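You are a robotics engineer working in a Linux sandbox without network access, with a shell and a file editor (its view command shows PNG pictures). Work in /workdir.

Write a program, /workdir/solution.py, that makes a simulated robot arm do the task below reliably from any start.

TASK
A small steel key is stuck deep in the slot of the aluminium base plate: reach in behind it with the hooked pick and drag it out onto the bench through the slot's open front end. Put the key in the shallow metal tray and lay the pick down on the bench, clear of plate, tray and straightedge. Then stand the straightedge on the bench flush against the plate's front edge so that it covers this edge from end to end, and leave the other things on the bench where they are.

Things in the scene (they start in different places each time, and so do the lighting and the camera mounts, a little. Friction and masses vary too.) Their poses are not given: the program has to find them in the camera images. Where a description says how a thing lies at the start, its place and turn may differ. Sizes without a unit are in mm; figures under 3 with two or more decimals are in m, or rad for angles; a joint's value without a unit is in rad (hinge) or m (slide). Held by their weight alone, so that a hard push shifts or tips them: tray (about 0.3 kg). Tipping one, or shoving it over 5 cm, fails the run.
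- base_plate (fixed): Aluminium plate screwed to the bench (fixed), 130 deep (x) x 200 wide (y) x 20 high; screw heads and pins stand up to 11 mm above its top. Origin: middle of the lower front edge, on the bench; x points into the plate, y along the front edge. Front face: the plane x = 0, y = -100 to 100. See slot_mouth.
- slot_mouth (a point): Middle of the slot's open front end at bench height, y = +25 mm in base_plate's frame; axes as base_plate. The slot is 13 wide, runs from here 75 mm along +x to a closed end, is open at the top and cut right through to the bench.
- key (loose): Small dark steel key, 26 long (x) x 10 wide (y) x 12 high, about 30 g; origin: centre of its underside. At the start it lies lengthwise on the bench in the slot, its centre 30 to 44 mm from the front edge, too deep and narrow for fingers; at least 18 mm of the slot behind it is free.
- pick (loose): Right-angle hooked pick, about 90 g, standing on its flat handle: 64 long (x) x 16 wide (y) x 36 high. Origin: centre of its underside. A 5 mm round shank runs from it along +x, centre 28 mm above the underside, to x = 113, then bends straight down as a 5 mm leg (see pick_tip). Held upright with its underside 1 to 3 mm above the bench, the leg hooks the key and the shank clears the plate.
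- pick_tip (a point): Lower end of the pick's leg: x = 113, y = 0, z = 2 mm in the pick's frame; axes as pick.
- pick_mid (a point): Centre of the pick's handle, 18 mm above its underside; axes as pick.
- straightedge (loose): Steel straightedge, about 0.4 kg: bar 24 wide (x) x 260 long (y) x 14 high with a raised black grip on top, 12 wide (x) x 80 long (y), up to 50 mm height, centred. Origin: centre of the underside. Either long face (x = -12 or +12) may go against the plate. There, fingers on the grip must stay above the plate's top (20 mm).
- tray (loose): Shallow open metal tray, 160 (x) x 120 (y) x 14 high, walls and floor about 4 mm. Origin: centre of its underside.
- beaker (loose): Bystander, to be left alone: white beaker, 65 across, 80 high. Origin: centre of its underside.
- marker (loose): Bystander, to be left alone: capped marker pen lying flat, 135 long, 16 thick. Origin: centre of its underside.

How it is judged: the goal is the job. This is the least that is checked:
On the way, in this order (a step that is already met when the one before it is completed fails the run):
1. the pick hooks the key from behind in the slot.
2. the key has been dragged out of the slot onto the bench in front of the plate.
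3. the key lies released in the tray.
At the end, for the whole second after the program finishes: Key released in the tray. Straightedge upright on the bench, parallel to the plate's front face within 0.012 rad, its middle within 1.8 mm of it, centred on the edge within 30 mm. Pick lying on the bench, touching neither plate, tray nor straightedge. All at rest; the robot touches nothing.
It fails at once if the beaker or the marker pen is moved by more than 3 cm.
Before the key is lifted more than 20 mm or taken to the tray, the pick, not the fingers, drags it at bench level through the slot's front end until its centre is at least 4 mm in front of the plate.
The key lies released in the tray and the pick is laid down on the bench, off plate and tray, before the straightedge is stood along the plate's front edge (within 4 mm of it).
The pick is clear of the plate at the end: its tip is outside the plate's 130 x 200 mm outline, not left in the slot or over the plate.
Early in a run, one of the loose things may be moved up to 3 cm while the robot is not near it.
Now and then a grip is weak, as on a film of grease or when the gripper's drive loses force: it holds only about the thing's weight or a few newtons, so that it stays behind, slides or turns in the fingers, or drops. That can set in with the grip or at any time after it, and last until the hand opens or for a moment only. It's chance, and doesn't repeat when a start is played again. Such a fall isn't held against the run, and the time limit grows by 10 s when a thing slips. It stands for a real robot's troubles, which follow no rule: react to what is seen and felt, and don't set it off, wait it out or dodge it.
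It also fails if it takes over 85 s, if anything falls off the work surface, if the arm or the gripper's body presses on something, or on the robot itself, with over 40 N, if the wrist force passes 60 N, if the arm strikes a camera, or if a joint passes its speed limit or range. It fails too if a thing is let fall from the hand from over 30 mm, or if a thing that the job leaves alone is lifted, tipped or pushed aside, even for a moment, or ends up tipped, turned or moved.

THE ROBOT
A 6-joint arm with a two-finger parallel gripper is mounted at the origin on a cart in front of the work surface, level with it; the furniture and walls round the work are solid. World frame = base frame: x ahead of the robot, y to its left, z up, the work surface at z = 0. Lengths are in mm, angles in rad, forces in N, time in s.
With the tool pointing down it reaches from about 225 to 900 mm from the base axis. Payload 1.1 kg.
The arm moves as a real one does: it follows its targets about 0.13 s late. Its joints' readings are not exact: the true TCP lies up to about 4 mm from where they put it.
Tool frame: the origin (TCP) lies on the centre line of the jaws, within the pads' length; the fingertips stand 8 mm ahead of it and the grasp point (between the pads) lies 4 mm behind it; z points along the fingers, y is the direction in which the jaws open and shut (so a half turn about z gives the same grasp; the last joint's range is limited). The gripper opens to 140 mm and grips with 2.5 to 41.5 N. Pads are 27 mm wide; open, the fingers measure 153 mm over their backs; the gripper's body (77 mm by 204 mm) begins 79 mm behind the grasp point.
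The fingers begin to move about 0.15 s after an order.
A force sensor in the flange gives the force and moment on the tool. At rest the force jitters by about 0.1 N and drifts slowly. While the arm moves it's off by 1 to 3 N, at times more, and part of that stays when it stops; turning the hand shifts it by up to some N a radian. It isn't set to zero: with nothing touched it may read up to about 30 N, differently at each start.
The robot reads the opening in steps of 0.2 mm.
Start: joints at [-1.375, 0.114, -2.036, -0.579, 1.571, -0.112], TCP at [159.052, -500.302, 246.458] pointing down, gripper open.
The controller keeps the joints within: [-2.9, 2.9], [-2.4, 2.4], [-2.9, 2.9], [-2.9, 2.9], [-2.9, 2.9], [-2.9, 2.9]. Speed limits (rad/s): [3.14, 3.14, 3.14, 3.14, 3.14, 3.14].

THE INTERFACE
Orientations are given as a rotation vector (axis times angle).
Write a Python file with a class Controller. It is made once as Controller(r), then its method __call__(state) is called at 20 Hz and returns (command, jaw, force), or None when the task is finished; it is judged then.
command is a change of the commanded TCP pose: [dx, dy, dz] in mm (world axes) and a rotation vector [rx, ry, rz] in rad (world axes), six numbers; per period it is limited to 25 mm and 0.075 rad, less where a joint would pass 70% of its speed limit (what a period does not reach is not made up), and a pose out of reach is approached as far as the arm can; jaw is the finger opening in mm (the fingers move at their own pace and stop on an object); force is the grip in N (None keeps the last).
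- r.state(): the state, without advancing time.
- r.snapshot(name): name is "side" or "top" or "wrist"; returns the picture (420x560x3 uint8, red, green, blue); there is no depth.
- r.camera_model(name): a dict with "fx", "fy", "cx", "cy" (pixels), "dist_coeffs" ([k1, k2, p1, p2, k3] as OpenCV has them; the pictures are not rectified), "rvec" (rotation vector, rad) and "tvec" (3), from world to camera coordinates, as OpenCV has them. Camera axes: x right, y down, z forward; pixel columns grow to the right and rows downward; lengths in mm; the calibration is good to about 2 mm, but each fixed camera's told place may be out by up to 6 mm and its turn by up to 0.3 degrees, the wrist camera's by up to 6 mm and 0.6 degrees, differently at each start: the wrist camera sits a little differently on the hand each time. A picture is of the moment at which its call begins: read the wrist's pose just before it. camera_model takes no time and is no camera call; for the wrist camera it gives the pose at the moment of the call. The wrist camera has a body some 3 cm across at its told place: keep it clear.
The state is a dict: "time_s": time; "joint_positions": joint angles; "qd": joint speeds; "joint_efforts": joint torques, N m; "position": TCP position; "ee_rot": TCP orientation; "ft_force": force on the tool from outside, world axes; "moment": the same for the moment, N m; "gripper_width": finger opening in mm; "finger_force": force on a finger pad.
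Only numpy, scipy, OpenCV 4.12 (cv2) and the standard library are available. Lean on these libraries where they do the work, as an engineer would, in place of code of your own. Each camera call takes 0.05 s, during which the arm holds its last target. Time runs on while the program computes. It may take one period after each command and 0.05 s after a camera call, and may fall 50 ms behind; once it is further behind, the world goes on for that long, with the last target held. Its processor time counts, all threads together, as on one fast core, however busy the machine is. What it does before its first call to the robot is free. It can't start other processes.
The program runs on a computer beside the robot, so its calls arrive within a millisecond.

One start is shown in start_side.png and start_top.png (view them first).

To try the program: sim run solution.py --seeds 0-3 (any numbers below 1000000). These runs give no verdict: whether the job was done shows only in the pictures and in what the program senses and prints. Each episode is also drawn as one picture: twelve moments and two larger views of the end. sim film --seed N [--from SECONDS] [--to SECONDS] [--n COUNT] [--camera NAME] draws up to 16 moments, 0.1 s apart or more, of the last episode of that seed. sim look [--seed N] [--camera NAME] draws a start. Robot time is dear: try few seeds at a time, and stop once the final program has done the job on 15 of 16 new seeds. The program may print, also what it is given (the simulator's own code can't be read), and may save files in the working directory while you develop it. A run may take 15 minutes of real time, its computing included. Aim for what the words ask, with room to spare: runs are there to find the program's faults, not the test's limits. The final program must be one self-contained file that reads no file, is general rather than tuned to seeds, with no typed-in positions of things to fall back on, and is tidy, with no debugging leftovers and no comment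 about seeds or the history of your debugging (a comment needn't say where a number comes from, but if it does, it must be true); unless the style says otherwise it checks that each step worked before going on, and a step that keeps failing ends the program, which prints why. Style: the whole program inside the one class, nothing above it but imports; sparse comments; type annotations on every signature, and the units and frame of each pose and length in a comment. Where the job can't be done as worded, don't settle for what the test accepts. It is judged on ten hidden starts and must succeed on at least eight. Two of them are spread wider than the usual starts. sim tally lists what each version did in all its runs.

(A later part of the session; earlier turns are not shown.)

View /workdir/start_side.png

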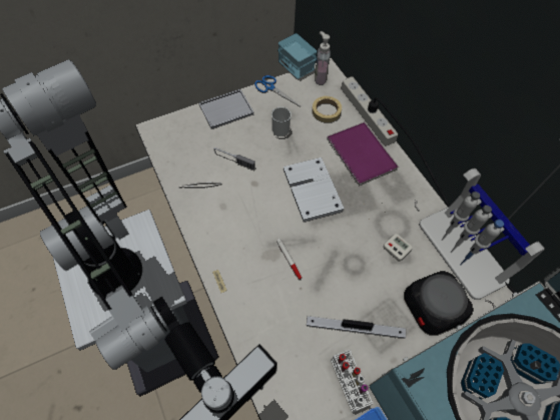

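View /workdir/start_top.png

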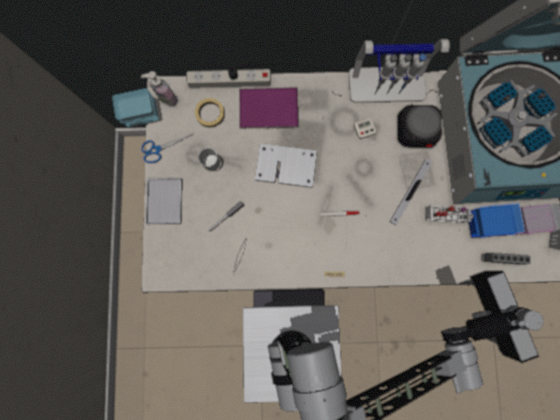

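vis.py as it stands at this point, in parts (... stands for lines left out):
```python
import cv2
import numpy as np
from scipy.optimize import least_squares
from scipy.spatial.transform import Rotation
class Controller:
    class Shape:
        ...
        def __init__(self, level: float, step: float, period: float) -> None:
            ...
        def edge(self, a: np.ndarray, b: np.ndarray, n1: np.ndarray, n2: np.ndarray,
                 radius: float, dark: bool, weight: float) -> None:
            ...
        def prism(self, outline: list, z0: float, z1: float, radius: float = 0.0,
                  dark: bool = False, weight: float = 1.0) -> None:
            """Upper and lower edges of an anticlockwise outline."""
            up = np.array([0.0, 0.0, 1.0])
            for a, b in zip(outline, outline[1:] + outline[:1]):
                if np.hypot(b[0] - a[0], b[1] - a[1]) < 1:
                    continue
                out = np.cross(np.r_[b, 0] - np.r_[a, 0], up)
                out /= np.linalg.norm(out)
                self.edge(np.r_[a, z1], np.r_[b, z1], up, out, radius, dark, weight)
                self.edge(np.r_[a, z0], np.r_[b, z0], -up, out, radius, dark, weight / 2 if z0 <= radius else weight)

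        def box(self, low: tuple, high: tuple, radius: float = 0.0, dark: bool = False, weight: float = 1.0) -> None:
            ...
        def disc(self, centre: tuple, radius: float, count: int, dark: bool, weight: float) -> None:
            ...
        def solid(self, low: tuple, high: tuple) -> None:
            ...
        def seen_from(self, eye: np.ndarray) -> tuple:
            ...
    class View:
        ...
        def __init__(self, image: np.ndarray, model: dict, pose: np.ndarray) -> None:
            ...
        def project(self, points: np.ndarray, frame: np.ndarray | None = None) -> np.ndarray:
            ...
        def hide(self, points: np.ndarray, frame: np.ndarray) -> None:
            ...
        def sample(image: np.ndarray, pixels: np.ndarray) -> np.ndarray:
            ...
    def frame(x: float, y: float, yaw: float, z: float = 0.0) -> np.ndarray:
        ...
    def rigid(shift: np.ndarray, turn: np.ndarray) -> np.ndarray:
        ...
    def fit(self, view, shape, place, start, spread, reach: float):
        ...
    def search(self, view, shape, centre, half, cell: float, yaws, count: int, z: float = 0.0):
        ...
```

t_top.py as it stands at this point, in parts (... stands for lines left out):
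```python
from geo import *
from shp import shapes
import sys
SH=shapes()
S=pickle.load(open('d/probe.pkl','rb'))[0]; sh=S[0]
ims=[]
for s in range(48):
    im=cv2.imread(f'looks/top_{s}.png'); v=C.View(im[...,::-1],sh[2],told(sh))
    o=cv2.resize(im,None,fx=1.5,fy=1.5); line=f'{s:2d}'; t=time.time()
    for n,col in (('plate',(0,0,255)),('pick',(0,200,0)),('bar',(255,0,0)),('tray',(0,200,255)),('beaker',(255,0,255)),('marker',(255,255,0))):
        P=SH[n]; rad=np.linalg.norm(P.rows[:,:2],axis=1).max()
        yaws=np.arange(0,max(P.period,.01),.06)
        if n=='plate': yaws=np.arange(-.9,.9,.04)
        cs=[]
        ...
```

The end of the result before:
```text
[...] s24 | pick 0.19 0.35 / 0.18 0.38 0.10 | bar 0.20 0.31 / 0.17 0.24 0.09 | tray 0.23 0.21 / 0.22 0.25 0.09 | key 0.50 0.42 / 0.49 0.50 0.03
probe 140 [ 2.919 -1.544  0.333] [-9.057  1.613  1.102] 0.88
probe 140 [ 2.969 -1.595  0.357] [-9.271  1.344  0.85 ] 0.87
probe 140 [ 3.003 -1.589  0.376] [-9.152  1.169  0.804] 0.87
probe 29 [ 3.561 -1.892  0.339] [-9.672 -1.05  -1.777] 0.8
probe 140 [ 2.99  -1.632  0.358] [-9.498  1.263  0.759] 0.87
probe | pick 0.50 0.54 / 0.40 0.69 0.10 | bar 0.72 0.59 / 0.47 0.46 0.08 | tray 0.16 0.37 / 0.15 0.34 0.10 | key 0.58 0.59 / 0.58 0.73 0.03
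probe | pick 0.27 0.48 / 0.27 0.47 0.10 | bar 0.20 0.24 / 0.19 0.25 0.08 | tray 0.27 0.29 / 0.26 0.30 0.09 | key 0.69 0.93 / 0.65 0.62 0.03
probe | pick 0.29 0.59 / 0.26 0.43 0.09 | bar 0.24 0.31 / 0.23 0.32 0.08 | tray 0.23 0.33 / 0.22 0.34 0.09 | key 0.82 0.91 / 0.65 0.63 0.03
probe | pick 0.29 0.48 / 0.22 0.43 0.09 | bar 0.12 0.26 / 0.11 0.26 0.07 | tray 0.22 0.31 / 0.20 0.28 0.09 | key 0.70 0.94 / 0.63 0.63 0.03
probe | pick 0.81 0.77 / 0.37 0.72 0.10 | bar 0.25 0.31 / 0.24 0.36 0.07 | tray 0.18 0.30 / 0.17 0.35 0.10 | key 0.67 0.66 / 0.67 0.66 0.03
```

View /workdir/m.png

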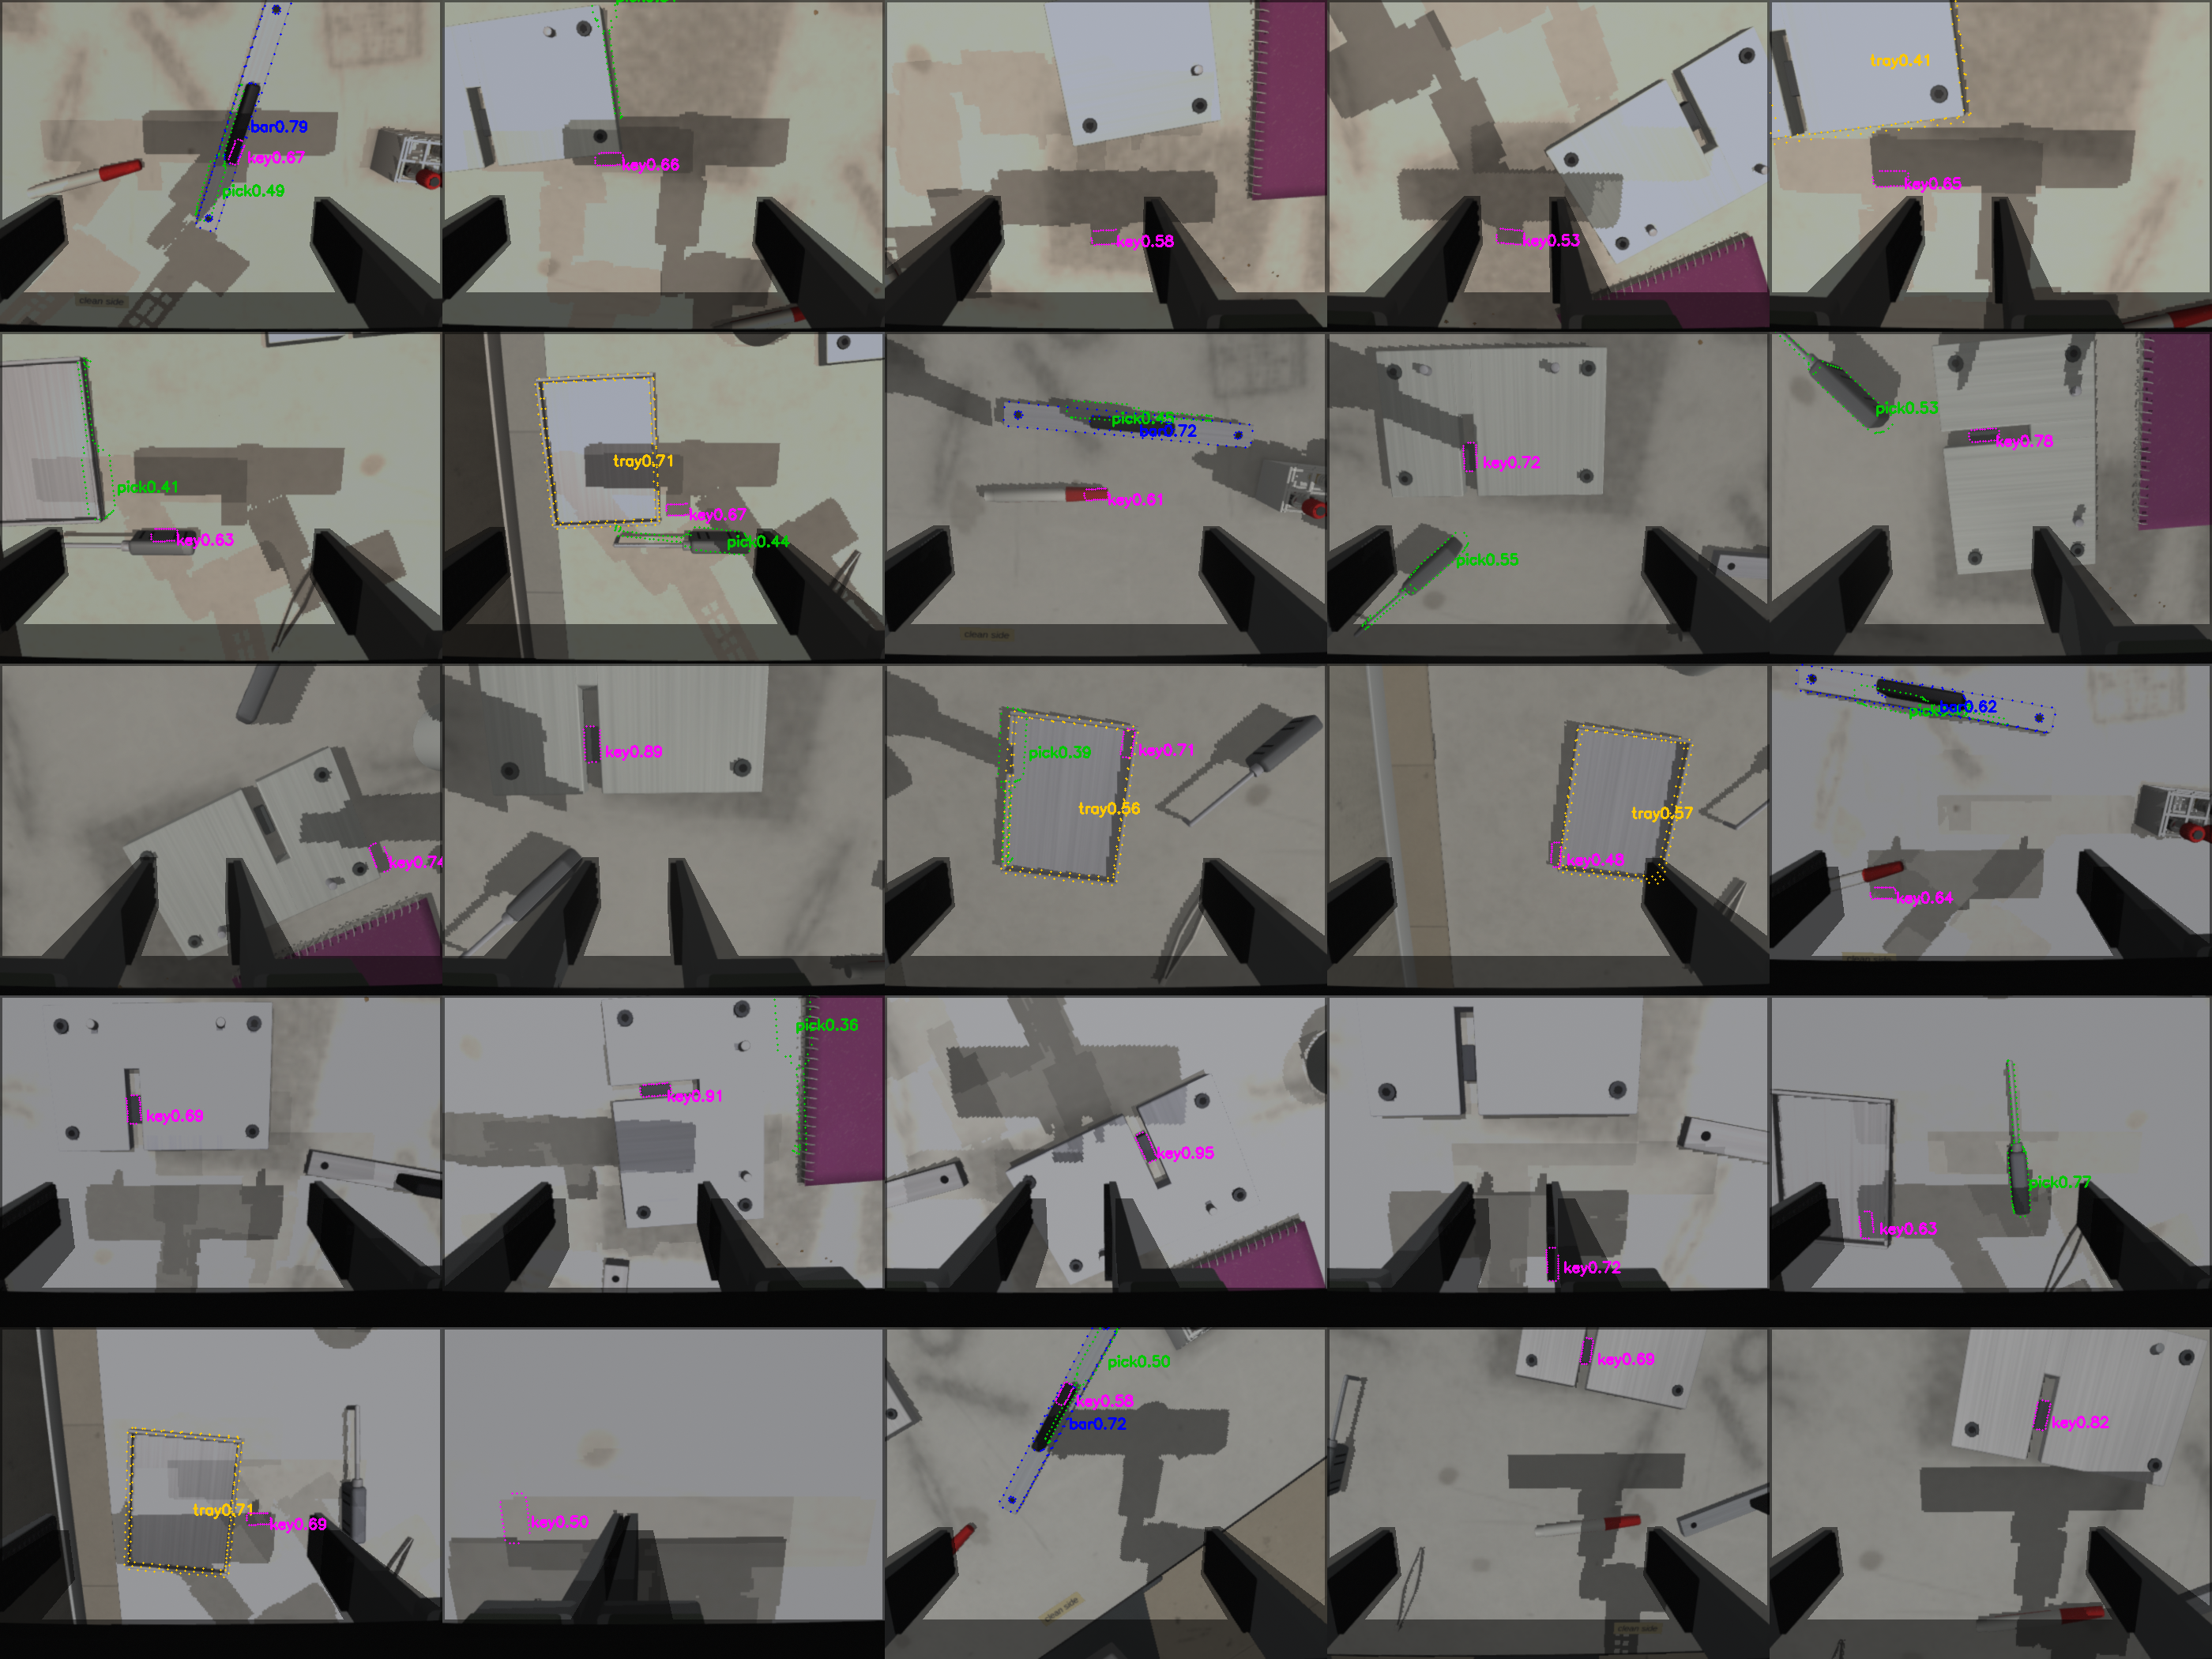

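```bash
cd /workdir; cat > solution.py <<'E'
from __future__ import annotations

from typing import Any, Callable, Generator, Sequence

import cv2
import numpy as np
from scipy.spatial.transform import Rotation


class Controller:
    """Draws the key out with the pick, puts it in the tray and stands the straightedge ("bar") at the plate.

    Lengths are in mm, angles in rad, forces in N. A `pose` is (x, y, z, yaw) in the world frame and a
    `frame` is a 4 x 4 matrix to the world frame, unless noted. The hand frame is the tool frame turned
    half round its x axis: origin at the TCP, x towards the wrist camera, z up.
    """

    PERIOD = 0.05  # s
    WRIST_RANGE = 2.82  # rad, last joint
    WORK_AREA = ((250.0, 780.0), (-540.0, 580.0))  # mm, world x and y in which things are looked for
    MAP_CORNER = np.array([100.0, -750.0])  # mm, world
    MAP_CELL = 2.0  # mm
    MAP_SIZE = (450, 750)  # cells
    FINGERTIP = 8.0  # mm below the TCP
    FIRM = 40.0  # N
    SLOT_Y = 25.0  # mm, plate frame
    HOOK_X = 66.0  # mm, plate frame: middle of the slot's free end
    KEY_OUT_X = -29.0  # mm, plate frame: here the fingers have room round the key
    TIP_X = 113.0  # mm, pick frame
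    OVER_PLATE = 26.0  # mm, pick's underside above the bench while its leg crosses the plate
    # Grasps, in the thing's frame: TCP x (mm), hand yaw, thickness (mm), fingertip height (mm), handicap.
    GRASPS = {
        "pick": [(14, 0, 16, 5, 0), (6, np.pi, 16, 5, 100)],
        "fallen left": [(0, 0, 36, 3, 0), (0, np.pi, 36, 3, 0)],
        "fallen right": [(0, 0, 36, 3, 0), (0, np.pi, 36, 3, 0)],
        "key": [(x, yaw, 10, 2.5, abs(x)) for x in (0, -9, 9) for yaw in (0, np.pi)]
               + [(0, yaw, 26, 2.5, 12) for yaw in (-np.pi / 2, np.pi / 2)],
        "bar": [(0, -np.pi / 2, 12, 26, 0), (0, np.pi / 2, 12, 26, 0)],
    }

    class Setback(Exception):
        """A step went wrong and may be tried again."""

    class Failure(Exception):
        """The job cannot go on."""

    class Shape:
        """The edges of a rigid thing as sample points, and boxes that fill it; mm, in its own frame."""

        def __init__(self, level: float, spacing: float, period: float, compact: bool = False) -> None:
            self.level = level  # height of the plane in which it is searched for
            self.spacing = spacing
            self.period = period  # turn after which it looks the same
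            self.compact = compact  # so small that a match needs every side
            # One row per point: place, tangent, the two faces' normals, rounding, darkness, weight.
            self.rows = np.zeros((0, 15))
            self.solids = np.zeros((0, 2, 3))

        def edge(self, a: np.ndarray, b: np.ndarray, face1: Sequence[float], face2: Sequence[float],
                 radius: float = 0.0, dark: bool = True, weight: float = 1.0) -> None:
            length = np.linalg.norm(b - a)
            count = max(1, round(length / self.spacing))
            rest = np.r_[(b - a) / length, face1, face2, radius, dark, weight]
            self.rows = np.vstack([self.rows] + [np.r_[a + (b - a) * (i + 0.5) / count, rest] for i in range(count)])

        def prism(self, outline: list, z0: float, z1: float, radius: float = 0.0,
                  dark: bool = False, weight: float = 1.0) -> None:
            """Upper and lower edges of an anticlockwise outline."""
            for a, b in zip(outline, outline[1:] + outline[:1]):
                out = np.array([b[1] - a[1], a[0] - b[0], 0.0])
                if np.linalg.norm(out) > 1:
                    out /= np.linalg.norm(out)
                    self.edge(np.r_[a, z1], np.r_[b, z1], (0, 0, 1), out, radius, dark, weight)
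                    self.edge(np.r_[a, z0], np.r_[b, z0], (0, 0, -1), out, radius, dark,
                              weight / 2 if z0 <= radius else weight)

        def box(self, low: tuple, high: tuple, radius: float = 0.0, dark: bool = False, weight: float = 1.0) -> None:
            (x0, y0, z0), (x1, y1, z1) = np.add(low, radius), np.subtract(high, radius)
            self.prism([(x0, y0), (x1, y0), (x1, y1), (x0, y1)], z0, z1, radius, dark, weight)
            if z1 - z0 > 15:
                for x, nx in ((x0, -1), (x1, 1)):
                    for y, ny in ((y0, -1), (y1, 1)):
                        self.edge(np.r_[x, y, z0], np.r_[x, y, z1], (nx, 0, 0), (0, ny, 0), radius, dark, weight)
            self.solid(np.add(low, radius / 3), np.subtract(high, radius / 3))

        def spot(self, centre: tuple, radius: float, count: int, weight: float) -> None:
            """A dark, level disc."""
            for angle in np.arange(count) * 2 * np.pi / count:
                out = np.array([np.cos(angle), np.sin(angle), 0.0])
                row = np.r_[centre + radius * out, -out[1], out[0], 0, 0, 0, 1, 1e-3 * out - (0, 0, 1), 0, 1, weight]
                self.rows = np.vstack([self.rows, row])

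        def solid(self, low: Sequence[float], high: Sequence[float]) -> None:
            self.solids = np.concatenate([self.solids, [[np.add(low, 0.2), np.subtract(high, 0.2)]]])

        def seen_from(self, eye: np.ndarray) -> tuple[np.ndarray, np.ndarray, np.ndarray, np.ndarray]:
            """Visible edge points, their tangents (outside to the right), darkness and weight."""
            point, tangent, face1, face2 = (self.rows[:, i:i + 3] for i in (0, 3, 6, 9))
            radius, dark, weight = self.rows[:, 12:].T
            sight = eye - point
            front1, front2 = (face1 * sight).sum(1) > 0, (face2 * sight).sum(1) > 0
            rim = front1 != front2
            out = np.cross(tangent, sight)
            sign = np.where((out * (face1 + face2)).sum(1) < 0, -1.0, 1.0)[:, None]
            point = point + radius[:, None] * sign * out / (np.linalg.norm(out, axis=1, keepdims=True) + 1e-9)
            cuts = (self.solids[:, :, None] - point) / (sight + 1e-9)
            enter, leave = cuts.min(1).max(2), cuts.max(1).min(2)
            hidden = ((enter < leave) & (leave > 0)).any(0)
            keep = (rim | (front1 & front2 & (radius == 0))) & ~hidden
            return point[keep], (sign * tangent)[keep], (dark * rim)[keep] > 0, weight[keep]

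        def footprint(self) -> np.ndarray:
            """Points along the middle of each box's underside."""
            lines = []
            for low, high in self.solids:
                axis = int(np.argmax((high - low)[:2]))
                count = int((high - low)[axis] / 14) + 2
                line = np.tile(np.r_[(low + high)[:2] / 2, low[2]], (count, 1))
                line[:, axis] = np.linspace(low[axis], high[axis], count)
                lines.append(line)
            return np.vstack(lines)

    class View:
        """A picture, its camera's frame, and which pixels are free of the gripper."""

        def __init__(self, image: np.ndarray, model: dict, camera: np.ndarray) -> None:
            self.image = image.astype(np.float32)
            self.focal = np.array([model["fx"], model["fy"]])
            self.centre = np.array([model["cx"], model["cy"]])
            self.k1, self.k2 = model["dist_coeffs"][:2]
            self.camera = camera
            self.free = np.zeros(image.shape[:2], np.float32)
            self.free[3:-3, 3:-3] = 1

        def project(self, points: np.ndarray, frame: np.ndarray) -> np.ndarray:
            """Pixels of points given in `frame`, mm."""
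            move = np.linalg.solve(self.camera, frame)
            local = points @ move[:3, :3].T + move[:3, 3]
            flat = local[..., :2] / np.maximum(local[..., 2:], 1.0)
            r2 = np.minimum((flat ** 2).sum(-1, keepdims=True), 2.0)
            return flat * (1 + self.k1 * r2 + self.k2 * r2 ** 2) * self.focal + self.centre

        def grid(self, xs: np.ndarray, ys: np.ndarray, z: float) -> np.ndarray:
            """Pixels of a level grid; mm, world."""
            return self.project(np.stack(np.meshgrid(xs, ys, [z], indexing="ij"), -1)[:, :, 0], np.eye(4))

        def eye(self, frame: np.ndarray) -> np.ndarray:
            """The camera's place in `frame`, mm."""
            return np.linalg.solve(frame, self.camera)[:3, 3]

        @staticmethod
        def sample(image: np.ndarray, pixels: np.ndarray) -> np.ndarray:
            return cv2.remap(image, pixels.astype(np.float32), None, cv2.INTER_LINEAR)

    def __init__(self, r: Any) -> None:
        cv2.setNumThreads(1)
        self.shapes = self.build_shapes()
        self.rng = np.random.default_rng(0)
        self.robot = r
        self.state = r.state()
        self.at = self.pose_of(self.hand())  # pose asked of the hand, yaw not wrapped
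        self.jaw, self.force = 80.0, self.FIRM  # opening in mm, grip in N
        self.mount = np.linalg.solve(self.hand(), self.told_camera(r.camera_model("wrist")))  # camera to hand frame
        self.top_shift = np.zeros(3)  # mm, world: correction of the top camera's place
        self.bench = 0.0  # mm, height of the bench by the arm's readings
        self.poses: dict[str, np.ndarray] = {}
        self.rivals: dict[str, list[np.ndarray]] = {}  # less likely poses in the top picture
        self.top_scores: dict[str, float] = {}
        self.confirmed: set[str] = set()  # things whose pose comes from the wrist camera
        self.clutter = np.zeros(self.MAP_SIZE, bool)
        self.pick = "pick"  # name of the shape that shows how the pick lies
        self.holding: str | None = None
        self.held = np.eye(4)  # held thing to hand frame
        self.held_width = 0.0  # mm
        self.held_support = 0.0
        self.dragged = False
        self.script = self.run()

    def __call__(self, state: dict) -> tuple[list[float], float, float] | None:
        self.state = state
        try:
            return next(self.script, None)
        except (self.Failure, self.Setback) as reason:
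            print(f"Stopped at {state['time_s']:.1f} s: {reason}")
            return None

    # ---- The job ----

    def run(self) -> Generator:
        self.survey()
        for step in (self.measure_plate, self.draw_key, self.park_pick, self.stow_key, self.stand_bar):
            for _ in range(5):
                try:
                    yield from step()
                    break
                except self.Setback as reason:
                    print(f"{self.state['time_s']:.1f} s, {step.__name__}: {reason}")
                    yield from self.let_go()
            else:
                raise self.Failure(f"{step.__name__} keeps failing")
        print(f"Done at {self.state['time_s']:.1f} s")

    def measure_plate(self) -> Generator:
        guess = self.poses["plate"]
        self.jaw = 80.0
        yield from self.travel(self.compose(guess, (self.rng.uniform(0, 8), 13, 135, 0)))
        self.calibrate_wrist()
        view = self.look()
        pose, support = self.find(view, "plate", guess, 45)[0]
        pose, support = self.refit(view, "plate", pose, (1, 1, 3, 0.005))
        if support < 0.4:
            raise self.Setback("the wrist camera does not see the plate")
        self.bench = pose[2]
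        self.top_shift = pose[:3] - guess[:3]
        for other in list(self.poses.values()) + sum(self.rivals.values(), []):
            other[:3] += self.top_shift
        self.poses["plate"] = pose

    def draw_key(self) -> Generator:
        yield from self.fetch_pick()
        if self.pick != "pick":
            raise self.Failure("the pick has fallen over and cannot hook the key")
        if np.cos(self.pose_of(self.held)[3]) < 0:
            # The wrist's range only allowed a grasp facing away from the tip: turn the pick and take it anew.
            yield from self.carry(self.free_places((-1.4, -0.9, 0.9, 1.4), graspable=True))
            yield from self.let_go()
            yield from self.fetch_pick()
        self.refresh("marker", "beaker", "bar")
        # The leg crosses the plate beside the slot, so that a slip cannot push the key deeper in.
        beside = self.SLOT_Y + 40
        yield from self.carry([self.tip_at(-30, beside, 0)])
        for _ in range(3):
            if self.dragged and self.key_is_out(self.look()):
                return
            try:
                yield from self.move(self.tip_at(-30, beside, self.OVER_PLATE))
                yield from self.move(self.tip_at(50, beside, self.OVER_PLATE), speed=200)
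                yield from self.hook_and_drag()
            except self.Setback:
                if self.holding and self.lift() > 5:
                    yield from self.rise(self.OVER_PLATE - self.lift())
                    yield from self.move(self.tip_at(-30, beside, self.OVER_PLATE), speed=150)
                raise
            yield from self.move(self.tip_at(-20, beside, 20), speed=200)
            yield from self.settle()
            self.check_grip(self.look())
        raise self.Setback("the key does not come out")

    def hook_and_drag(self) -> Generator:
        yield from self.settle()
        view = self.look()
        self.check_grip(view)
        plate, support = self.refit(view, "plate", self.poses["plate"], (1.5, 1.5, 0.01, 0.001))
        if support > 0.3:
            self.poses["plate"] = plate
        hook = self.HOOK_X
        if self.dragged:
            key, support = self.find(view, "key", self.on_plate(10, self.SLOT_Y), 45)[0]
            if support > 0.5:
                hook = min(hook, self.relative(self.poses["plate"], key)[0] + 23)
        yield from self.move(self.tip_at(hook, self.SLOT_Y, self.OVER_PLATE), speed=150)
        yield from self.settle(exact=True)
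        self.check_grip(self.look())
        touched = yield from self.touch((0, 0, -1), self.OVER_PLATE + 5, slow_after=self.OVER_PLATE - 4)
        if not touched or self.lift() > 5:
            raise self.Setback("the pick does not reach the bench in the slot")
        self.check_grip(self.look())
        ground = self.lift()
        yield from self.rise(2)

        end = self.KEY_OUT_X + 15.5
        path = [self.tip_at(x, self.SLOT_Y, ground + 2, self.drag_skew(end) * share)
                for x, share in zip(np.linspace(hook, end, 8), np.linspace(0, 1, 8))][1:]
        self.dragged = True
        yield from self.move(*path, speed=50)
        yield from self.wait(2)
        yield from self.move(path[-1] + self.on_plate(3, 0) - self.on_plate(0, 0), speed=50)
        yield from self.rise(18)

    def drag_skew(self, end: float) -> float:
        """Least turn about the tip that keeps the handle off other things when the tip is at plate x `end`, mm."""
        heights = self.height_map(20, self.pick, "plate", "key")
        handle = self.shapes["pick"].footprint()[:6]
        for skew in (0.0, -0.15, 0.15, -0.3, 0.3, -0.5, 0.5, -0.7, 0.7):
            pose = self.compose(self.tip_at(end, self.SLOT_Y, 0, skew), self.pose_of(self.held))
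            if not self.under(heights, pose, handle).any():
                return skew
        return 0.0

    def key_is_out(self, view: View) -> bool:
        key, support = self.find(view, "key", self.on_plate(self.KEY_OUT_X, self.SLOT_Y), 25)[0]
        if support < 0.5 or self.relative(self.poses["plate"], key)[0] > self.KEY_OUT_X + 9:
            return False
        self.poses["key"] = key
        self.confirmed.add("key")
        return True

    def park_pick(self) -> Generator:
        if not self.holding:
            yield from self.locate_pick()
            if self.pick_room(self.poses[self.pick]) > 12:
                return
            yield from self.grasp(self.pick)
        yield from self.carry(self.free_places((-1.0, -0.5, 0.0, 0.5, 1.0)))
        yield from self.let_go()
        yield from self.locate_pick()
        if self.pick_room(self.poses[self.pick]) < 8:
            raise self.Setback("the pick does not lie clear")

    def stow_key(self) -> Generator:
        yield from self.locate("key")
        if self.in_tray(self.poses["key"]):
            return
        yield from self.grasp("key")
        self.refresh("tray", "beaker")
        tray = self.poses["tray"]
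        yaw = self.nearest_yaw(tray, tray[3], np.pi)
        short = self.compose(np.r_[tray[:3], yaw], (-25, 0, 0, 0))
        yield from self.carry([short], least=24)
        found, support = self.find(self.look(), "tray", tray, 45)[0]
        if support > 0.35:
            tray = self.poses["tray"] = found
        yield from self.move(np.r_[self.compose(np.r_[tray[:3], yaw], (-20, 0, 0, 0))[:2], self.at[2:]], speed=150)
        yield from self.let_go()
        yield from self.locate("key")
        if not self.in_tray(self.poses["key"]):
            raise self.Setback("the key is not in the tray")

    def stand_bar(self) -> Generator:
        self.refresh("marker", "beaker", *({"bar"} - self.confirmed))
        yield from self.locate("bar")
        yield from self.grasp("bar")
        along = self.bar_shift()
        yield from self.carry([self.hand_for(self.on_plate(-40, along, 0, turn)) for turn in (0, np.pi)])
        turn = np.pi * round(self.relative(self.poses["plate"], self.held_pose())[3] / np.pi)
        yield from self.move(self.hand_for(self.on_plate(-16, along, min(self.lift(), 12), turn)), speed=100)
        yield from self.settle(exact=True)
        self.check_grip(self.look())
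        if not (yield from self.touch((0, 0, -1), self.lift() + 5, slow_after=self.lift() - 4, limit=6)):
            raise self.Setback("the straightedge does not reach the bench")
        yield from self.rise(0.4)
        inward = self.frame(self.poses["plate"])[:3, 0]
        if not (yield from self.touch(inward, 10, slow_after=0, limit=10)):
            raise self.Setback("the straightedge does not reach the plate")
        yield from self.release()

        self.jaw = 80.0
        yield from self.travel(self.on_plate(-35, 13, 120, 0, wrist=True))
        view = self.look()
        plate, _ = self.refit(view, "plate", self.poses["plate"], (2, 2, 2, 0.005))
        bar, support = self.find(view, "bar", np.r_[self.poses["bar"][:2], plate[2], 0], 30)[0]
        x, y, _, yaw = self.relative(plate, bar)
        gap, skew = -12 - x, self.wrap(yaw, np.pi)
        print(f"Straightedge: gap {gap:.2f} mm, skew {skew:.4f} rad, off centre {y:.1f} mm")
        if support > 0.4:
            self.poses["bar"] = bar
        if support < 0.4 or gap > 1.2 or abs(skew) > 0.008 or abs(y) > 24:
            raise self.Setback("the straightedge is not flush")

    def bar_shift(self) -> float:
        """Least shift along the plate's edge (mm, plate y) that keeps the straightedge off other things."""
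        points = self.shapes["bar"].footprint()
        for margin in (25, 16):
            heights = self.height_map(margin, "bar", "plate")
            for shift in (0.0, -9.0, 9.0, -18.0, 18.0):
                if not any(self.under(heights, self.on_plate(x, shift), points).any() for x in (-12, -26)):
                    return shift
        return 0.0

    # ---- Finding and holding things ----

    def fetch_pick(self) -> Generator:
        yield from self.locate_pick()
        yield from self.grasp(self.pick)

    def locate_pick(self) -> Generator:
        """Find the pick; once it has been handled it may also lie on either side."""
        kinds = ["pick"] if "pick" in self.rivals else ["pick", "fallen left", "fallen right"]
        kinds.sort(key=lambda kind: kind != self.pick)
        found = yield from self.locate(*kinds)
        if found != self.pick:
            del self.poses[self.pick]
            self.pick = found

    def locate(self, *names: str) -> Generator:
        """Bring the hand over a thing that may have any of these shapes; returns the name of the one seen."""
        name = names[0]
        if name in self.confirmed and (yield from self.confirm(name, self.poses[name], 25)):
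            return name
        self.confirmed.discard(name)
        for guess in [self.poses[name]] + self.rivals.get(name, []):
            self.jaw = 100.0
            above = self.choose_grasp(name, guess)[0]
            middle = self.compose(guess, self.shapes[name].footprint().mean(0).tolist() + [0])
            back = 0 if name == "bar" else -50
            yield from self.travel(self.compose(np.r_[middle[:2], self.bench + 150, above[3]], (back, 13, 0, 0)))
            view = self.look()
            if name == "pick" and np.linalg.norm(self.poses["tray"][:2] - guess[:2]) < 220:
                tray, support = self.find(view, "tray", self.poses["tray"], 45)[0]
                if support > 0.45:
                    self.poses["tray"] = tray
            for half, needed in ((45, 0.6), (125, 0.45)):
                found = [(support, kind, pose) for kind in names for pose, support in self.find(view, kind, guess, half)]
                for support, kind, pose in sorted(found, key=lambda item: -item[0])[:2]:
                    if support > needed and (yield from self.confirm(kind, pose, 6)):
                        return kind
        raise self.Setback(f"cannot find the {name}")

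    def confirm(self, name: str, guess: np.ndarray, tolerance: float) -> Generator:
        """Look from just above the grasp; returns whether the thing is within `tolerance` mm of the guess."""
        above, _ = self.choose_grasp(name, guess)
        above[2] = self.bench + self.shapes[name].solids[:, 1, 2].max() + 32
        self.jaw = 70.0
        yield from self.travel(above)
        view = self.look()
        pose, support = max([self.refit(view, name, guess)] + self.find(view, name, guess, tolerance, 0.3),
                            key=lambda item: item[1])
        if support < 0.5 or np.linalg.norm(pose[:2] - guess[:2]) > 1.5 * tolerance:
            return False
        self.poses[name] = pose
        self.confirmed.add(name)
        self.rivals.pop(name, None)
        return True

    def choose_grasp(self, name: str, pose: np.ndarray) -> tuple[np.ndarray, float]:
        """Hand pose for the best grasp of a thing at `pose`, and its thickness between the pads in mm."""
        heights = self.height_map(2, name, self.pick if name.startswith(("pick", "fallen")) else name)
        options = []
        for x, turn, thickness, tips, handicap in self.GRASPS[name]:
            hand = self.compose(pose, (x, 0, 0, turn))
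            hand[3] = self.nearest_yaw(hand, hand[3])
            fingers = np.array([(a, side * (thickness / 2 + b), 0) for a in np.linspace(-14, 14, 8)
                                for b in (2, 6, 10, 14) for side in (-1, 1)])
            blocked = max(0.0, self.under(heights, hand, fingers).max() + 3 - tips - (pose[2] - self.bench))
            blocked = blocked if blocked > 1 else 0.0
            hand[2] = pose[2] + tips + blocked + self.FINGERTIP
            out_of_range = abs(self.wrist_angle(hand)) > self.WRIST_RANGE
            options.append((handicap + 3 * blocked + abs(hand[3] - self.at[3]) + 1000 * out_of_range, hand, thickness))
        return min(options, key=lambda option: option[0])[1:]

    def grasp(self, name: str) -> Generator:
        pose = self.poses[name]
        hand, thickness = self.choose_grasp(name, pose)
        if hand[2] - self.FINGERTIP > pose[2] + self.shapes[name].solids[:, 1, 2].max() - 5:
            raise self.Failure(f"there is no room for the fingers round the {name}")
        self.jaw = thickness + 13
        yield from self.move(np.r_[hand[:2], self.at[2], hand[3]])
        yield from self.settle(exact=True)
        yield from self.move(hand + (0, 0, 3, 0), speed=120)
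        yield from self.wait(3)
        if (yield from self.touch((0, 0, -1), 3, slow_after=0)):
            yield from self.rise(1.5)
        self.jaw, self.force = 0.0, 15.0
        yield from self.wait(7)
        self.force = self.FIRM
        yield from self.wait(4)
        self.held_width = self.state["gripper_width"]
        if abs(self.held_width - thickness) > 3.5:
            raise self.Setback(f"the fingers closed to {self.held_width:.1f} mm on the {name}")
        # The pads have centred and aligned the thing.
        actual = self.pose_of(self.hand())
        x, _, z, yaw = self.relative(actual, pose)
        pose = self.compose(actual, (x, 0, z, np.pi / 2 * round(yaw / (np.pi / 2))))
        self.held_support = 0.0
        if name in ("pick", "bar"):
            pose, self.held_support = self.refit(self.look(), name, pose, (1, 1, 0.01, 0.005), 4)
        self.held = np.linalg.solve(self.hand(), self.frame(pose))
        self.holding = name
        self.confirmed.discard(name)

    def check_grip(self, view: View) -> None:
        """Raise a setback if the held thing no longer sits in the hand as it did."""
        if not self.held_support:
            return
        shape, expected = self.shapes[self.holding], self.hand() @ self.held

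        def place(v: np.ndarray) -> np.ndarray:
            return self.hand() @ self.rigid(v[:3], (0, v[3], v[4])) @ self.held

        values, support = self.fit(view, shape, place, np.zeros(5), (1.5, 0.3, 1.5, 0.015, 0.002), 6)
        points = np.c_[shape.footprint(), np.ones(len(shape.footprint()))]
        moved = np.linalg.norm(points @ (place(values) - expected).T, axis=1).max()
        if support < 0.55 * self.held_support or moved > 3.5:
            raise self.Setback(f"the {self.holding} has slipped in the fingers")

    def let_go(self) -> Generator:
        """Set down whatever is in the hand, then open and rise."""
        if self.holding:
            name = self.holding
            try:
                if self.lift() > 30:
                    yield from self.move(self.at - (0, 0, self.lift() - 25, 0), speed=100)
                    yield from self.wait(3)
                floor = 4 if name == "key" and self.in_tray(self.held_pose()) else 0
                drop = self.lift() - floor
                yield from self.touch((0, 0, -1), drop + 3, slow_after=drop - 4, limit=6 if name == "bar" else 4)
                self.confirmed.add(name)
            except self.Setback as reason:
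                print(f"{self.state['time_s']:.1f} s, setting down: {reason}")
        yield from self.release()

    def release(self) -> Generator:
        name = self.holding
        if name:
            self.poses[name] = self.resting(name, self.held_pose())
        self.holding = None
        if self.state["gripper_width"] > 3:
            self.jaw = min(self.state["gripper_width"] + 13, 140.0)
            yield from self.wait(7)
        yield from self.rise(max(0.0, self.bench + (75 if name == "bar" else 58) - self.at[2]))

    def carry(self, goals: list[np.ndarray], least: float = 10.0) -> Generator:
        """Take the held thing to over one of the hand poses `goals`, its underside at least `least` mm up."""
        path, height = self.plan(goals, least)
        yield from self.rise(max(0.0, height - self.lift()))
        yield from self.wait(3)
        self.check_grip(self.look())
        yield from self.move(*[np.r_[p[:2], self.at[2], p[3]] for p in path[1:]], speed=260, ramp=0.45)
        yield from self.settle()
        self.check_grip(self.look())

    def held_pose(self) -> np.ndarray:
        return self.pose_of(self.hand() @ self.held)

    def lift(self) -> float:
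        """Height asked of the held thing's underside over the bench, mm."""
        return self.at[2] + self.held[2, 3] - self.bench

    def hand_for(self, pose: np.ndarray) -> np.ndarray:
        """Hand pose that puts the held thing at `pose`."""
        hand = self.compose(pose, self.relative(self.pose_of(self.held), np.zeros(4)))
        hand[3] = self.nearest_yaw(hand, hand[3])
        return hand

    def tip_at(self, x: float, y: float, z: float, skew: float = 0.0) -> np.ndarray:
        """Hand pose that puts the pick's leg at x, y and its underside at z; mm, plate frame."""
        return self.hand_for(self.compose(self.on_plate(x, y, z, skew), (-self.TIP_X, 0, 0, 0)))

    def on_plate(self, x: float, y: float, z: float = 0.0, yaw: float = 0.0, wrist: bool = False) -> np.ndarray:
        """World pose of a pose in the plate's frame, mm."""
        return self.compose(self.poses["plate"], (x, y, z, yaw))

    def in_tray(self, pose: np.ndarray) -> bool:
        x, y = self.relative(self.poses["tray"], pose)[:2]
        return abs(x) < 72 and abs(y) < 52

    def resting(self, name: str, pose: np.ndarray) -> np.ndarray:
        """The pose lowered onto what lies under it."""
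        return np.r_[pose[:2], self.bench + 4 * (name == "key" and self.in_tray(pose)), pose[3]]

    # ---- Planning ----

    def height_map(self, margin: float, *without: str) -> np.ndarray:
        """Height (mm over the bench) of the known things, each widened by `margin` mm."""
        heights = np.zeros(self.MAP_SIZE, np.uint8)
        boxes = [(high[2], pose, low, high) for name, pose in self.poses.items() if name not in without
                 for low, high in self.shapes[name].solids]
        for top, pose, low, high in sorted(boxes, key=lambda box: box[0]):
            self.draw(heights, pose, low, high, int(np.ceil(top)))
        size = 2 * round(margin / self.MAP_CELL) + 1
        return cv2.dilate(heights, cv2.getStructuringElement(cv2.MORPH_ELLIPSE, (size, size)))

    def draw(self, grid: np.ndarray, pose: np.ndarray, low: Sequence[float], high: Sequence[float], value: int) -> None:
        """Fill a rectangle (mm, in the frame of `pose`) on a map."""
        corners = np.array([low[:2], (high[0], low[1]), high[:2], (low[0], high[1])], float)
        cv2.fillConvexPoly(grid, self.cells(pose, corners)[:, ::-1].astype(np.int32), value)

    def cells(self, poses: np.ndarray, points: np.ndarray) -> np.ndarray:
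        """Map cells of points (mm, in the frame of each of `poses`)."""
        c, s = np.cos(poses[..., 3:]), np.sin(poses[..., 3:])
        world = np.stack([poses[..., :1] + c * points[:, 0] - s * points[:, 1],
                          poses[..., 1:2] + s * points[:, 0] + c * points[:, 1]], -1)
        return np.clip(np.rint((world - self.MAP_CORNER) / self.MAP_CELL).astype(int), 0, np.subtract(self.MAP_SIZE, 1))

    def under(self, grid: np.ndarray, poses: np.ndarray, points: np.ndarray) -> np.ndarray:
        cells = self.cells(poses, points)
        return grid[cells[..., 0], cells[..., 1]].astype(float)

    def distances(self, occupied: np.ndarray) -> np.ndarray:
        return cv2.distanceTransform((occupied == 0).astype(np.uint8), cv2.DIST_L2, 3) * self.MAP_CELL

    def held_footprint(self) -> np.ndarray:
        """The held thing's footprint: x, y in the hand frame, z over its own underside; mm."""
        points = self.shapes[self.holding].footprint()
        return np.c_[points @ self.held[:2, :3].T + self.held[:2, 3], points[:, 2]]

    def plan(self, goals: list[np.ndarray], least: float) -> tuple[np.ndarray, float]:
        """A short, low path (hand poses) that keeps off the bystanders, and the height it needs in mm."""
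        points = self.held_footprint()
        heights = self.height_map(22, self.holding)
        heights = np.maximum(heights, 8 * (self.distances(self.clutter) < 14).astype(np.uint8))
        bystanders = self.distances(self.height_map(0, *(set(self.poses) - {"marker", "beaker"})))
        t = np.linspace(0, 1, 30)[:, None]
        ends = np.repeat(goals, 400 // len(goals), 0)
        bends = self.rng.normal(size=(2, len(ends), 1, 4)) * (110, 110, 0, 0.8) * self.rng.random((len(ends), 1, 1))
        bends[:, ::400 // len(goals)] = 0
        paths = self.at + t * (ends - self.at)[:, None] + 3 * t * (1 - t) * ((1 - t) * bends[0] + t * bends[1])
        below = self.under(heights, paths, points)
        needed = np.maximum(((below + 7 - points[:, 2]) * (below > 0)).max((1, 2)), least)
        steps = np.diff(paths, axis=1)
        seconds = np.maximum(np.linalg.norm(steps[..., :2], axis=2) / 260, np.abs(steps[..., 3]) / 1.3).sum(1)
        closeness = np.clip(1 - self.under(bystanders, paths, points).min(2) / 60, 0, 1).mean(1)
        unsafe = ((np.abs(self.wrist_angle(paths)) > self.WRIST_RANGE + 0.04) | (paths[..., 0] < 270)
                  | (np.linalg.norm(paths[..., :2], axis=2) > 800)).sum(1)
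        best = np.argmin(seconds + 0.08 * needed + 8 * closeness + 10 * unsafe)
        return paths[best], float(needed[best])

    def room_map(self) -> np.ndarray:
        """Distance (mm) from everything the pick must lie clear of, the straightedge's place included."""
        occupied = self.height_map(0, self.pick)
        self.draw(occupied, self.poses["plate"], (-55, -135), (130, 135), 1)
        if "key" in self.poses:
            self.draw(occupied, self.poses["key"], (-25, -30), (25, 30), 1)
        return self.distances(occupied)

    def pick_room(self, pose: np.ndarray) -> float:
        """Free space round the pick at `pose`, mm."""
        return self.under(self.room_map(), pose, self.shapes[self.pick].footprint()).min() - 8

    def free_places(self, turns: Sequence[float], graspable: bool = False) -> list[np.ndarray]:
        """Nearby hand poses, turned by one of `turns`, at which the held pick would lie clear of everything."""
        span = np.arange(-240, 241, 16.0)
        moves = np.stack(np.meshgrid(span, span, [0.0], turns), -1).reshape(-1, 4)
        hands, points = self.at + moves, self.held_footprint()
        route = np.zeros(self.MAP_SIZE, np.uint8)
        for pose in np.linspace(self.poses["bar"], self.on_plate(-40, 0), 12):
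            self.draw(route, pose, (-70, -130), (70, 130), 1)
        cost = np.linalg.norm(moves[:, :2], axis=1) / 260 + np.abs(moves[:, 3]) / 2
        cost += 0.3 * np.maximum(0, 45 - self.under(self.room_map(), hands, points).min(1))
        cost += 0.1 * np.maximum(0, 30 - self.under(self.distances(self.clutter), hands, points).min(1))
        cost += self.under(route, hands, points).max(1)
        cost += 100 * (self.cells(hands, points)[..., 0].min(1) * self.MAP_CELL + self.MAP_CORNER[0] < 290)
        cost += 100 * ((np.abs(self.wrist_angle(hands)) > self.WRIST_RANGE) | (np.abs(hands[:, 1]) > 430)
                       | (hands[:, 0] > 680))
        if graspable:
            cost += 100 * (np.abs(self.wrap(self.wrist_angle(hands) + np.pi)) > self.WRIST_RANGE - 0.2)
        return list(hands[np.argsort(cost)[:2]])

    @staticmethod
    def wrist_angle(poses: np.ndarray) -> np.ndarray:
        """The last joint's angle at hand poses; the wrist sits 60 mm to the side of the arm's plane."""
        radius = np.maximum(np.hypot(poses[..., 0], poses[..., 1]), 100)
        return np.arctan2(poses[..., 1], poses[..., 0]) - np.arcsin(60 / radius) - poses[..., 3]

    def nearest_yaw(self, pose: np.ndarray, yaw: float, period: float = 2 * np.pi) -> float:
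        """The equivalent of `yaw` that the wrist can reach at `pose` with the least turn."""
        options = self.wrap(yaw, period) + period * np.arange(-2, 3)
        excess = np.maximum(0, np.abs(self.wrist_angle(np.r_[pose[:3], 0]) - options) - self.WRIST_RANGE)
        return float(options[np.argmin(1000 * excess + np.abs(options - self.at[3]))])

    # ---- Motion ----

    def tick(self, shift: Sequence[float] = (0, 0, 0), turn: Sequence[float] = (0, 0, 0)) -> Generator:
        """One period, changing the command by `shift` (mm) and `turn` in world axes."""
        yield [*map(float, shift), *map(float, turn)], float(self.jaw), self.force
        if self.holding and self.state["gripper_width"] < self.held_width - 4:
            name, self.holding = self.holding, None
            self.poses[name] = self.resting(name, self.held_pose())
            self.confirmed.discard(name)
            raise self.Setback(f"the {name} has dropped from the fingers")

    def step(self, change: np.ndarray) -> Generator:
        self.at = self.at + change
        yield from self.tick(change[:3], (0, 0, change[3]))

    def wait(self, periods: int) -> Generator:
        for _ in range(periods):
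            yield from self.tick()

    def move(self, *poses: np.ndarray, speed: float = 420.0, ramp: float = 0.3) -> Generator:
        """Move the hand through poses at up to `speed` mm/s, speeding up over `ramp` s; stops if it is blocked."""
        path = np.array([self.at, *poses])
        legs = np.diff(path, axis=0)
        seconds = np.max([np.linalg.norm(legs[:, :3], axis=1) / speed, np.abs(legs[:, 3]) / 1.4,
                          np.abs(np.diff(self.wrist_angle(path))) / 1.8], axis=0)
        clock = np.r_[0, np.cumsum(seconds + 1e-9)]
        if clock[-1] < 1e-4:
            return
        blend = min(ramp, np.sqrt(clock[-1] * ramp))
        times = np.linspace(0, clock[-1], int(np.ceil(max(clock[-1], blend) / self.PERIOD)) + 1)
        window = np.ones(max(1, round(blend / self.PERIOD)))
        changes = np.stack([np.convolve(np.diff(np.interp(times, clock, axis)), window / len(window))
                            for axis in path.T], 1)
        unloaded = self.hand_force()
        for change in changes:
            yield from self.step(change)
            if np.linalg.norm(self.hand_force() - unloaded) > 22:
                yield from self.step(np.r_[self.state["position"] - self.at[:3], 0])
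                yield from self.wait(4)
                raise self.Setback("the hand is blocked")

    def rise(self, height: float) -> Generator:
        yield from self.move(self.at + (0, 0, height, 0), speed=180, ramp=0.25)

    def travel(self, goal: np.ndarray) -> Generator:
        """Take the empty hand to a pose, over whatever is in the way, and come to rest."""
        fingers = np.array([(0, y, 0) for y in np.linspace(-60, 60, 7)])
        below = self.under(self.height_map(24), np.linspace(self.at, goal, 40), fingers).max()
        clear = self.bench + below + self.FINGERTIP + 12
        if self.at[2] < clear:
            yield from self.rise(clear - self.at[2])
        over = [np.r_[goal[:2], clear + 20, goal[3]]] if goal[2] < clear else []
        yield from self.move(*over, goal)
        yield from self.settle()
        for _ in range(10):
            if abs(self.state["gripper_width"] - self.jaw) > 1.5:
                yield from self.wait(1)

    def settle(self, exact: bool = False) -> Generator:
        """Wait for rest; if `exact`, take out what the arm falls short of its command."""
        yield from self.wait(3)
        for _ in range(8):
            if np.abs(self.state["qd"]).max() > 0.012:
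                yield from self.wait(1)
        if exact:
            wanted, actual = self.frame(self.at), self.hand()
            turn = Rotation.from_matrix(wanted[:3, :3] @ actual[:3, :3].T).as_rotvec()
            for _ in range(2):
                yield from self.tick((wanted - actual)[:3, 3] / 2, turn / 2)
            yield from self.wait(3)

    def touch(self, direction: Sequence[float], distance: float, slow_after: float, limit: float = 4.0) -> Generator:
        """Feel along a world direction for up to `distance` mm; returns whether `limit` N was met, and eases off."""
        direction = np.array(direction, float)
        unloaded = self.state["ft_force"] @ direction
        sag = (self.state["position"] - self.at[:3]) @ direction
        gone, idle = 0.0, 0
        while idle < 3:
            change = min(0.9 if gone < slow_after else 0.4, distance - gone)
            gone += change
            idle += change < 1e-6
            yield from self.step(np.r_[change * direction, 0])
            if unloaded - self.state["ft_force"] @ direction > limit:
                back = (self.state["position"] - self.at[:3]) @ direction - sag
                yield from self.step(np.r_[min(back, 0.0) * direction, 0])
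                yield from self.wait(2)
                return True
        return False

    def hand(self) -> np.ndarray:
        """The hand frame as the arm reads it."""
        return self.rigid(self.state["position"], self.state["ee_rot"]) @ np.diag([1.0, -1.0, -1.0, 1.0])

    def hand_force(self) -> np.ndarray:
        return self.state["ft_force"] @ self.hand()[:3, :3]

    # ---- Vision ----

    def survey(self) -> None:
        """Rough poses of all things from the top camera, and a map of whatever else shows there."""
        view = self.look_down()
        (x0, x1), (y0, y1) = self.WORK_AREA
        centre, half = np.array([(x0 + x1) / 2, (y0 + y1) / 2, 0, 0]), ((x1 - x0) / 2, (y1 - y0) / 2)
        self.find_marker(view)
        for name in ("plate", "bar", "tray", "beaker", "pick"):
            taken = self.height_map(8) > 0
            found = [(pose, score) for pose, score in self.find(view, name, centre, half, coarse=True)
                     if self.under(taken, pose, self.shapes[name].footprint()).mean() < 0.5 or name != "pick"]
            if not found:
                raise self.Failure(f"the top camera does not see the {name}")
            self.poses[name], self.top_scores[name] = found[0]
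            self.rivals[name] = [pose for pose, _ in found[1:4]]
        xs, ys = (corner + self.MAP_CELL * np.arange(size) for corner, size in zip(self.MAP_CORNER, self.MAP_SIZE))
        flat = view.sample(cv2.GaussianBlur(np.log(view.image.mean(2) + 15), (0, 0), 0.8), view.grid(xs, ys, 0))
        slope = np.hypot(cv2.Sobel(flat, -1, 1, 0), cv2.Sobel(flat, -1, 0, 1)) / 8
        self.clutter = (slope > 0.015) & (self.height_map(24) == 0)

    def find_marker(self, view: View) -> None:
        """The marker is the best match of its shape on a red patch."""
        (x0, x1), (y0, y1) = self.WORK_AREA
        xs, ys = np.arange(x0, x1, 3.0), np.arange(y0, y1, 3.0)
        red, green, blue = cv2.split(view.sample(view.image, view.grid(xs, ys, 8)))
        _, _, stats, centres = cv2.connectedComponentsWithStats((red > 1.6 * np.maximum(green, blue) + 5).astype(np.uint8))
        found = [self.find(view, "marker", np.array([x0 + 3 * i, y0 + 3 * j, self.bench, 0]), 8, coarse=True)[0]
                 for (j, i), area in zip(centres[1:], stats[1:, cv2.CC_STAT_AREA]) if 35 < area < 160]
        if found:
            pose, score = max(found, key=lambda item: item[1])
            if score > 0.75 * self.top_scores.setdefault("marker", score):
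                self.poses["marker"] = pose

    def refresh(self, *names: str) -> None:
        """Follow things that may have been shifted, if the top camera sees them past the arm."""
        view = self.look_down()
        for name in names:
            if name == "marker":
                self.find_marker(view)
            else:
                pose, score = self.find(view, name, self.poses[name], 40, 0.4, coarse=True)[0]
                if score > 0.8 * self.top_scores[name] and np.linalg.norm(pose[:2] - self.poses[name][:2]) > 6:
                    self.poses[name] = pose

    def look_down(self) -> View:
        model = self.robot.camera_model("top")
        camera = self.told_camera(model)
        camera[:3, 3] += self.top_shift
        return self.View(self.robot.snapshot("top"), model, camera)

    def look(self) -> View:
        """A wrist picture with the gripper masked out."""
        self.state = self.robot.state()
        view = self.View(self.robot.snapshot("wrist"), self.robot.camera_model("wrist"), self.hand() @ self.mount)
        inner = self.state["gripper_width"] / 2
        for side in (-1, 1):
            finger = np.array([(x, side * (inner + y), z) for x in (-14.5, 14.5)
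                               for y, z in ((-1, -4.5), (7.5, -4.5), (-1, 100), (18, 100))])
            cv2.fillConvexPoly(view.free, cv2.convexHull(view.project(finger, self.hand()).round().astype(np.int32)), 0)
        view.free[368:] = 0
        return view

    def calibrate_wrist(self) -> None:
        """Find how the camera sits on the hand from the outline of the finger pads."""
        self.state = self.robot.state()
        model = self.robot.camera_model("wrist")
        told = np.linalg.solve(self.hand(), self.told_camera(model))
        view = self.View(self.robot.snapshot("wrist"), model, told)
        pads = self.Shape(0, 3, 0)
        for side in (-1, 1):
            inner = side * (self.state["gripper_width"] / 2 - 0.1)
            outer, facing, tip, root = inner + 3 * side, (0, -side, 0), -3.4, 50.1
            pads.edge(np.r_[-12, inner, tip], np.r_[12, inner, tip], facing, (0, 0, -1))
            pads.edge(np.r_[-12, inner, tip], np.r_[-12, inner, root], facing, (-1, 0, 0))
            pads.edge(np.r_[12, outer, tip], np.r_[12, outer, root], (0, side, 0), (1, 0, 0))
            pads.edge(np.r_[-12, outer, root], np.r_[12, outer, root], (0, side, 0), (0, 0, 1))
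            pads.edge(np.r_[-12, inner, root], np.r_[-12, outer, root], (-1, 0, 0), (0, 0, 1))

        def mount(v: np.ndarray) -> np.ndarray:
            return self.rigid(v[:3], (0, 0, 0)) @ told @ self.rigid((0, 0, 0), v[3:])

        def place(v: np.ndarray) -> np.ndarray:
            return told @ np.linalg.inv(mount(v))

        fits = []
        for _ in range(4):
            rough, _ = self.fit(view, pads, place, np.zeros(6), (4, 4, 4, 1e-5, 1e-5, 1e-5), 26)
            fits.append(self.fit(view, pads, place, rough, (4, 4, 4, 0.006, 0.006, 0.006), 6))
        values, support = max(fits, key=lambda item: item[1])
        if support < 0.7:
            raise self.Setback("the wrist camera does not see the finger pads")
        self.mount = mount(values)

    def find(self, view: View, name: str, near: np.ndarray, half: float | tuple[float, float],
             turn: float = np.pi, coarse: bool = False) -> list[tuple[np.ndarray, float]]:
        """Distinct poses of a thing within `half` mm (world x, y) and `turn` of a pose, with scores, best first."""
        shape = self.shapes[name]
        cell = 4.0 if coarse else 1.5 if shape.compact else 2.5
        pitch = min(0.25, 1.6 * cell / np.linalg.norm(shape.rows[:, :2], axis=1).max())
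        turn = min(turn, shape.period / 2)
        yaws = near[3] + np.arange(-turn, turn + 1e-6, pitch)
        # Tiles keep the parallax within each small.
        half = np.broadcast_to(half, 2).astype(float)
        tiles = np.ceil(half / max(45, 0.2 * view.camera[2, 3] * coarse)).astype(int)
        starts = []
        for index in np.ndindex(*tiles):
            centre = near[:2] + half * ((2 * np.array(index) + 1) / tiles - 1)
            starts += self.search(view, shape, np.r_[centre, near[2]], half / tiles, cell, yaws)
        found = []
        for start, match in sorted(starts, key=lambda item: -item[1])[:12]:
            start = start if name != "key" else self.resting(name, start)
            pose, support = self.refit(view, name, start, (3, 3, 0.01, 0.04), 3 if coarse else 7)
            found.append((pose, support * match if coarse else support))
        distinct = []
        for pose, score in sorted(found, key=lambda item: -item[1]):
            if all(np.linalg.norm(pose[:2] - other[:2]) > (70 if coarse else 6) for other, _ in distinct):
                distinct.append((pose, score))
        return distinct

    def search(self, view: View, shape: Shape, centre: np.ndarray, half: np.ndarray, cell: float,
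               yaws: np.ndarray) -> list[tuple[np.ndarray, float]]:
        """Slide a shape's edges over the rectified picture round `centre` (mm, world); the best poses and matches."""
        eye, level = view.camera[:3, 3], shape.level + centre[2]
        margin = int(np.linalg.norm(shape.rows[:, :2], axis=1).max() * 1.2 / cell) + 10
        nx, ny = (half / cell).astype(int) + 1
        xs, ys = (c + cell * np.arange(-n - margin, n + margin + 1) for c, n in zip(centre, (nx, ny)))
        pixels = view.grid(xs, ys, level)
        blur = 0.4 * cell * view.focal[0] / (eye[2] - level)
        flat = np.log(view.sample(cv2.GaussianBlur(view.image, (0, 0), blur), pixels) + 15)
        free = cv2.erode(view.sample(view.free, pixels), np.ones((3, 3))) > 0.99
        gx, gy = (cv2.Sobel(flat, -1, dx, dy, scale=1 / 8) for dx, dy in ((0, 1), (1, 0)))
        power = (gx ** 2 + gy ** 2).mean(2)
        gain = free / np.sqrt((power + 0.03 ** 2) * (power + 1e-9))
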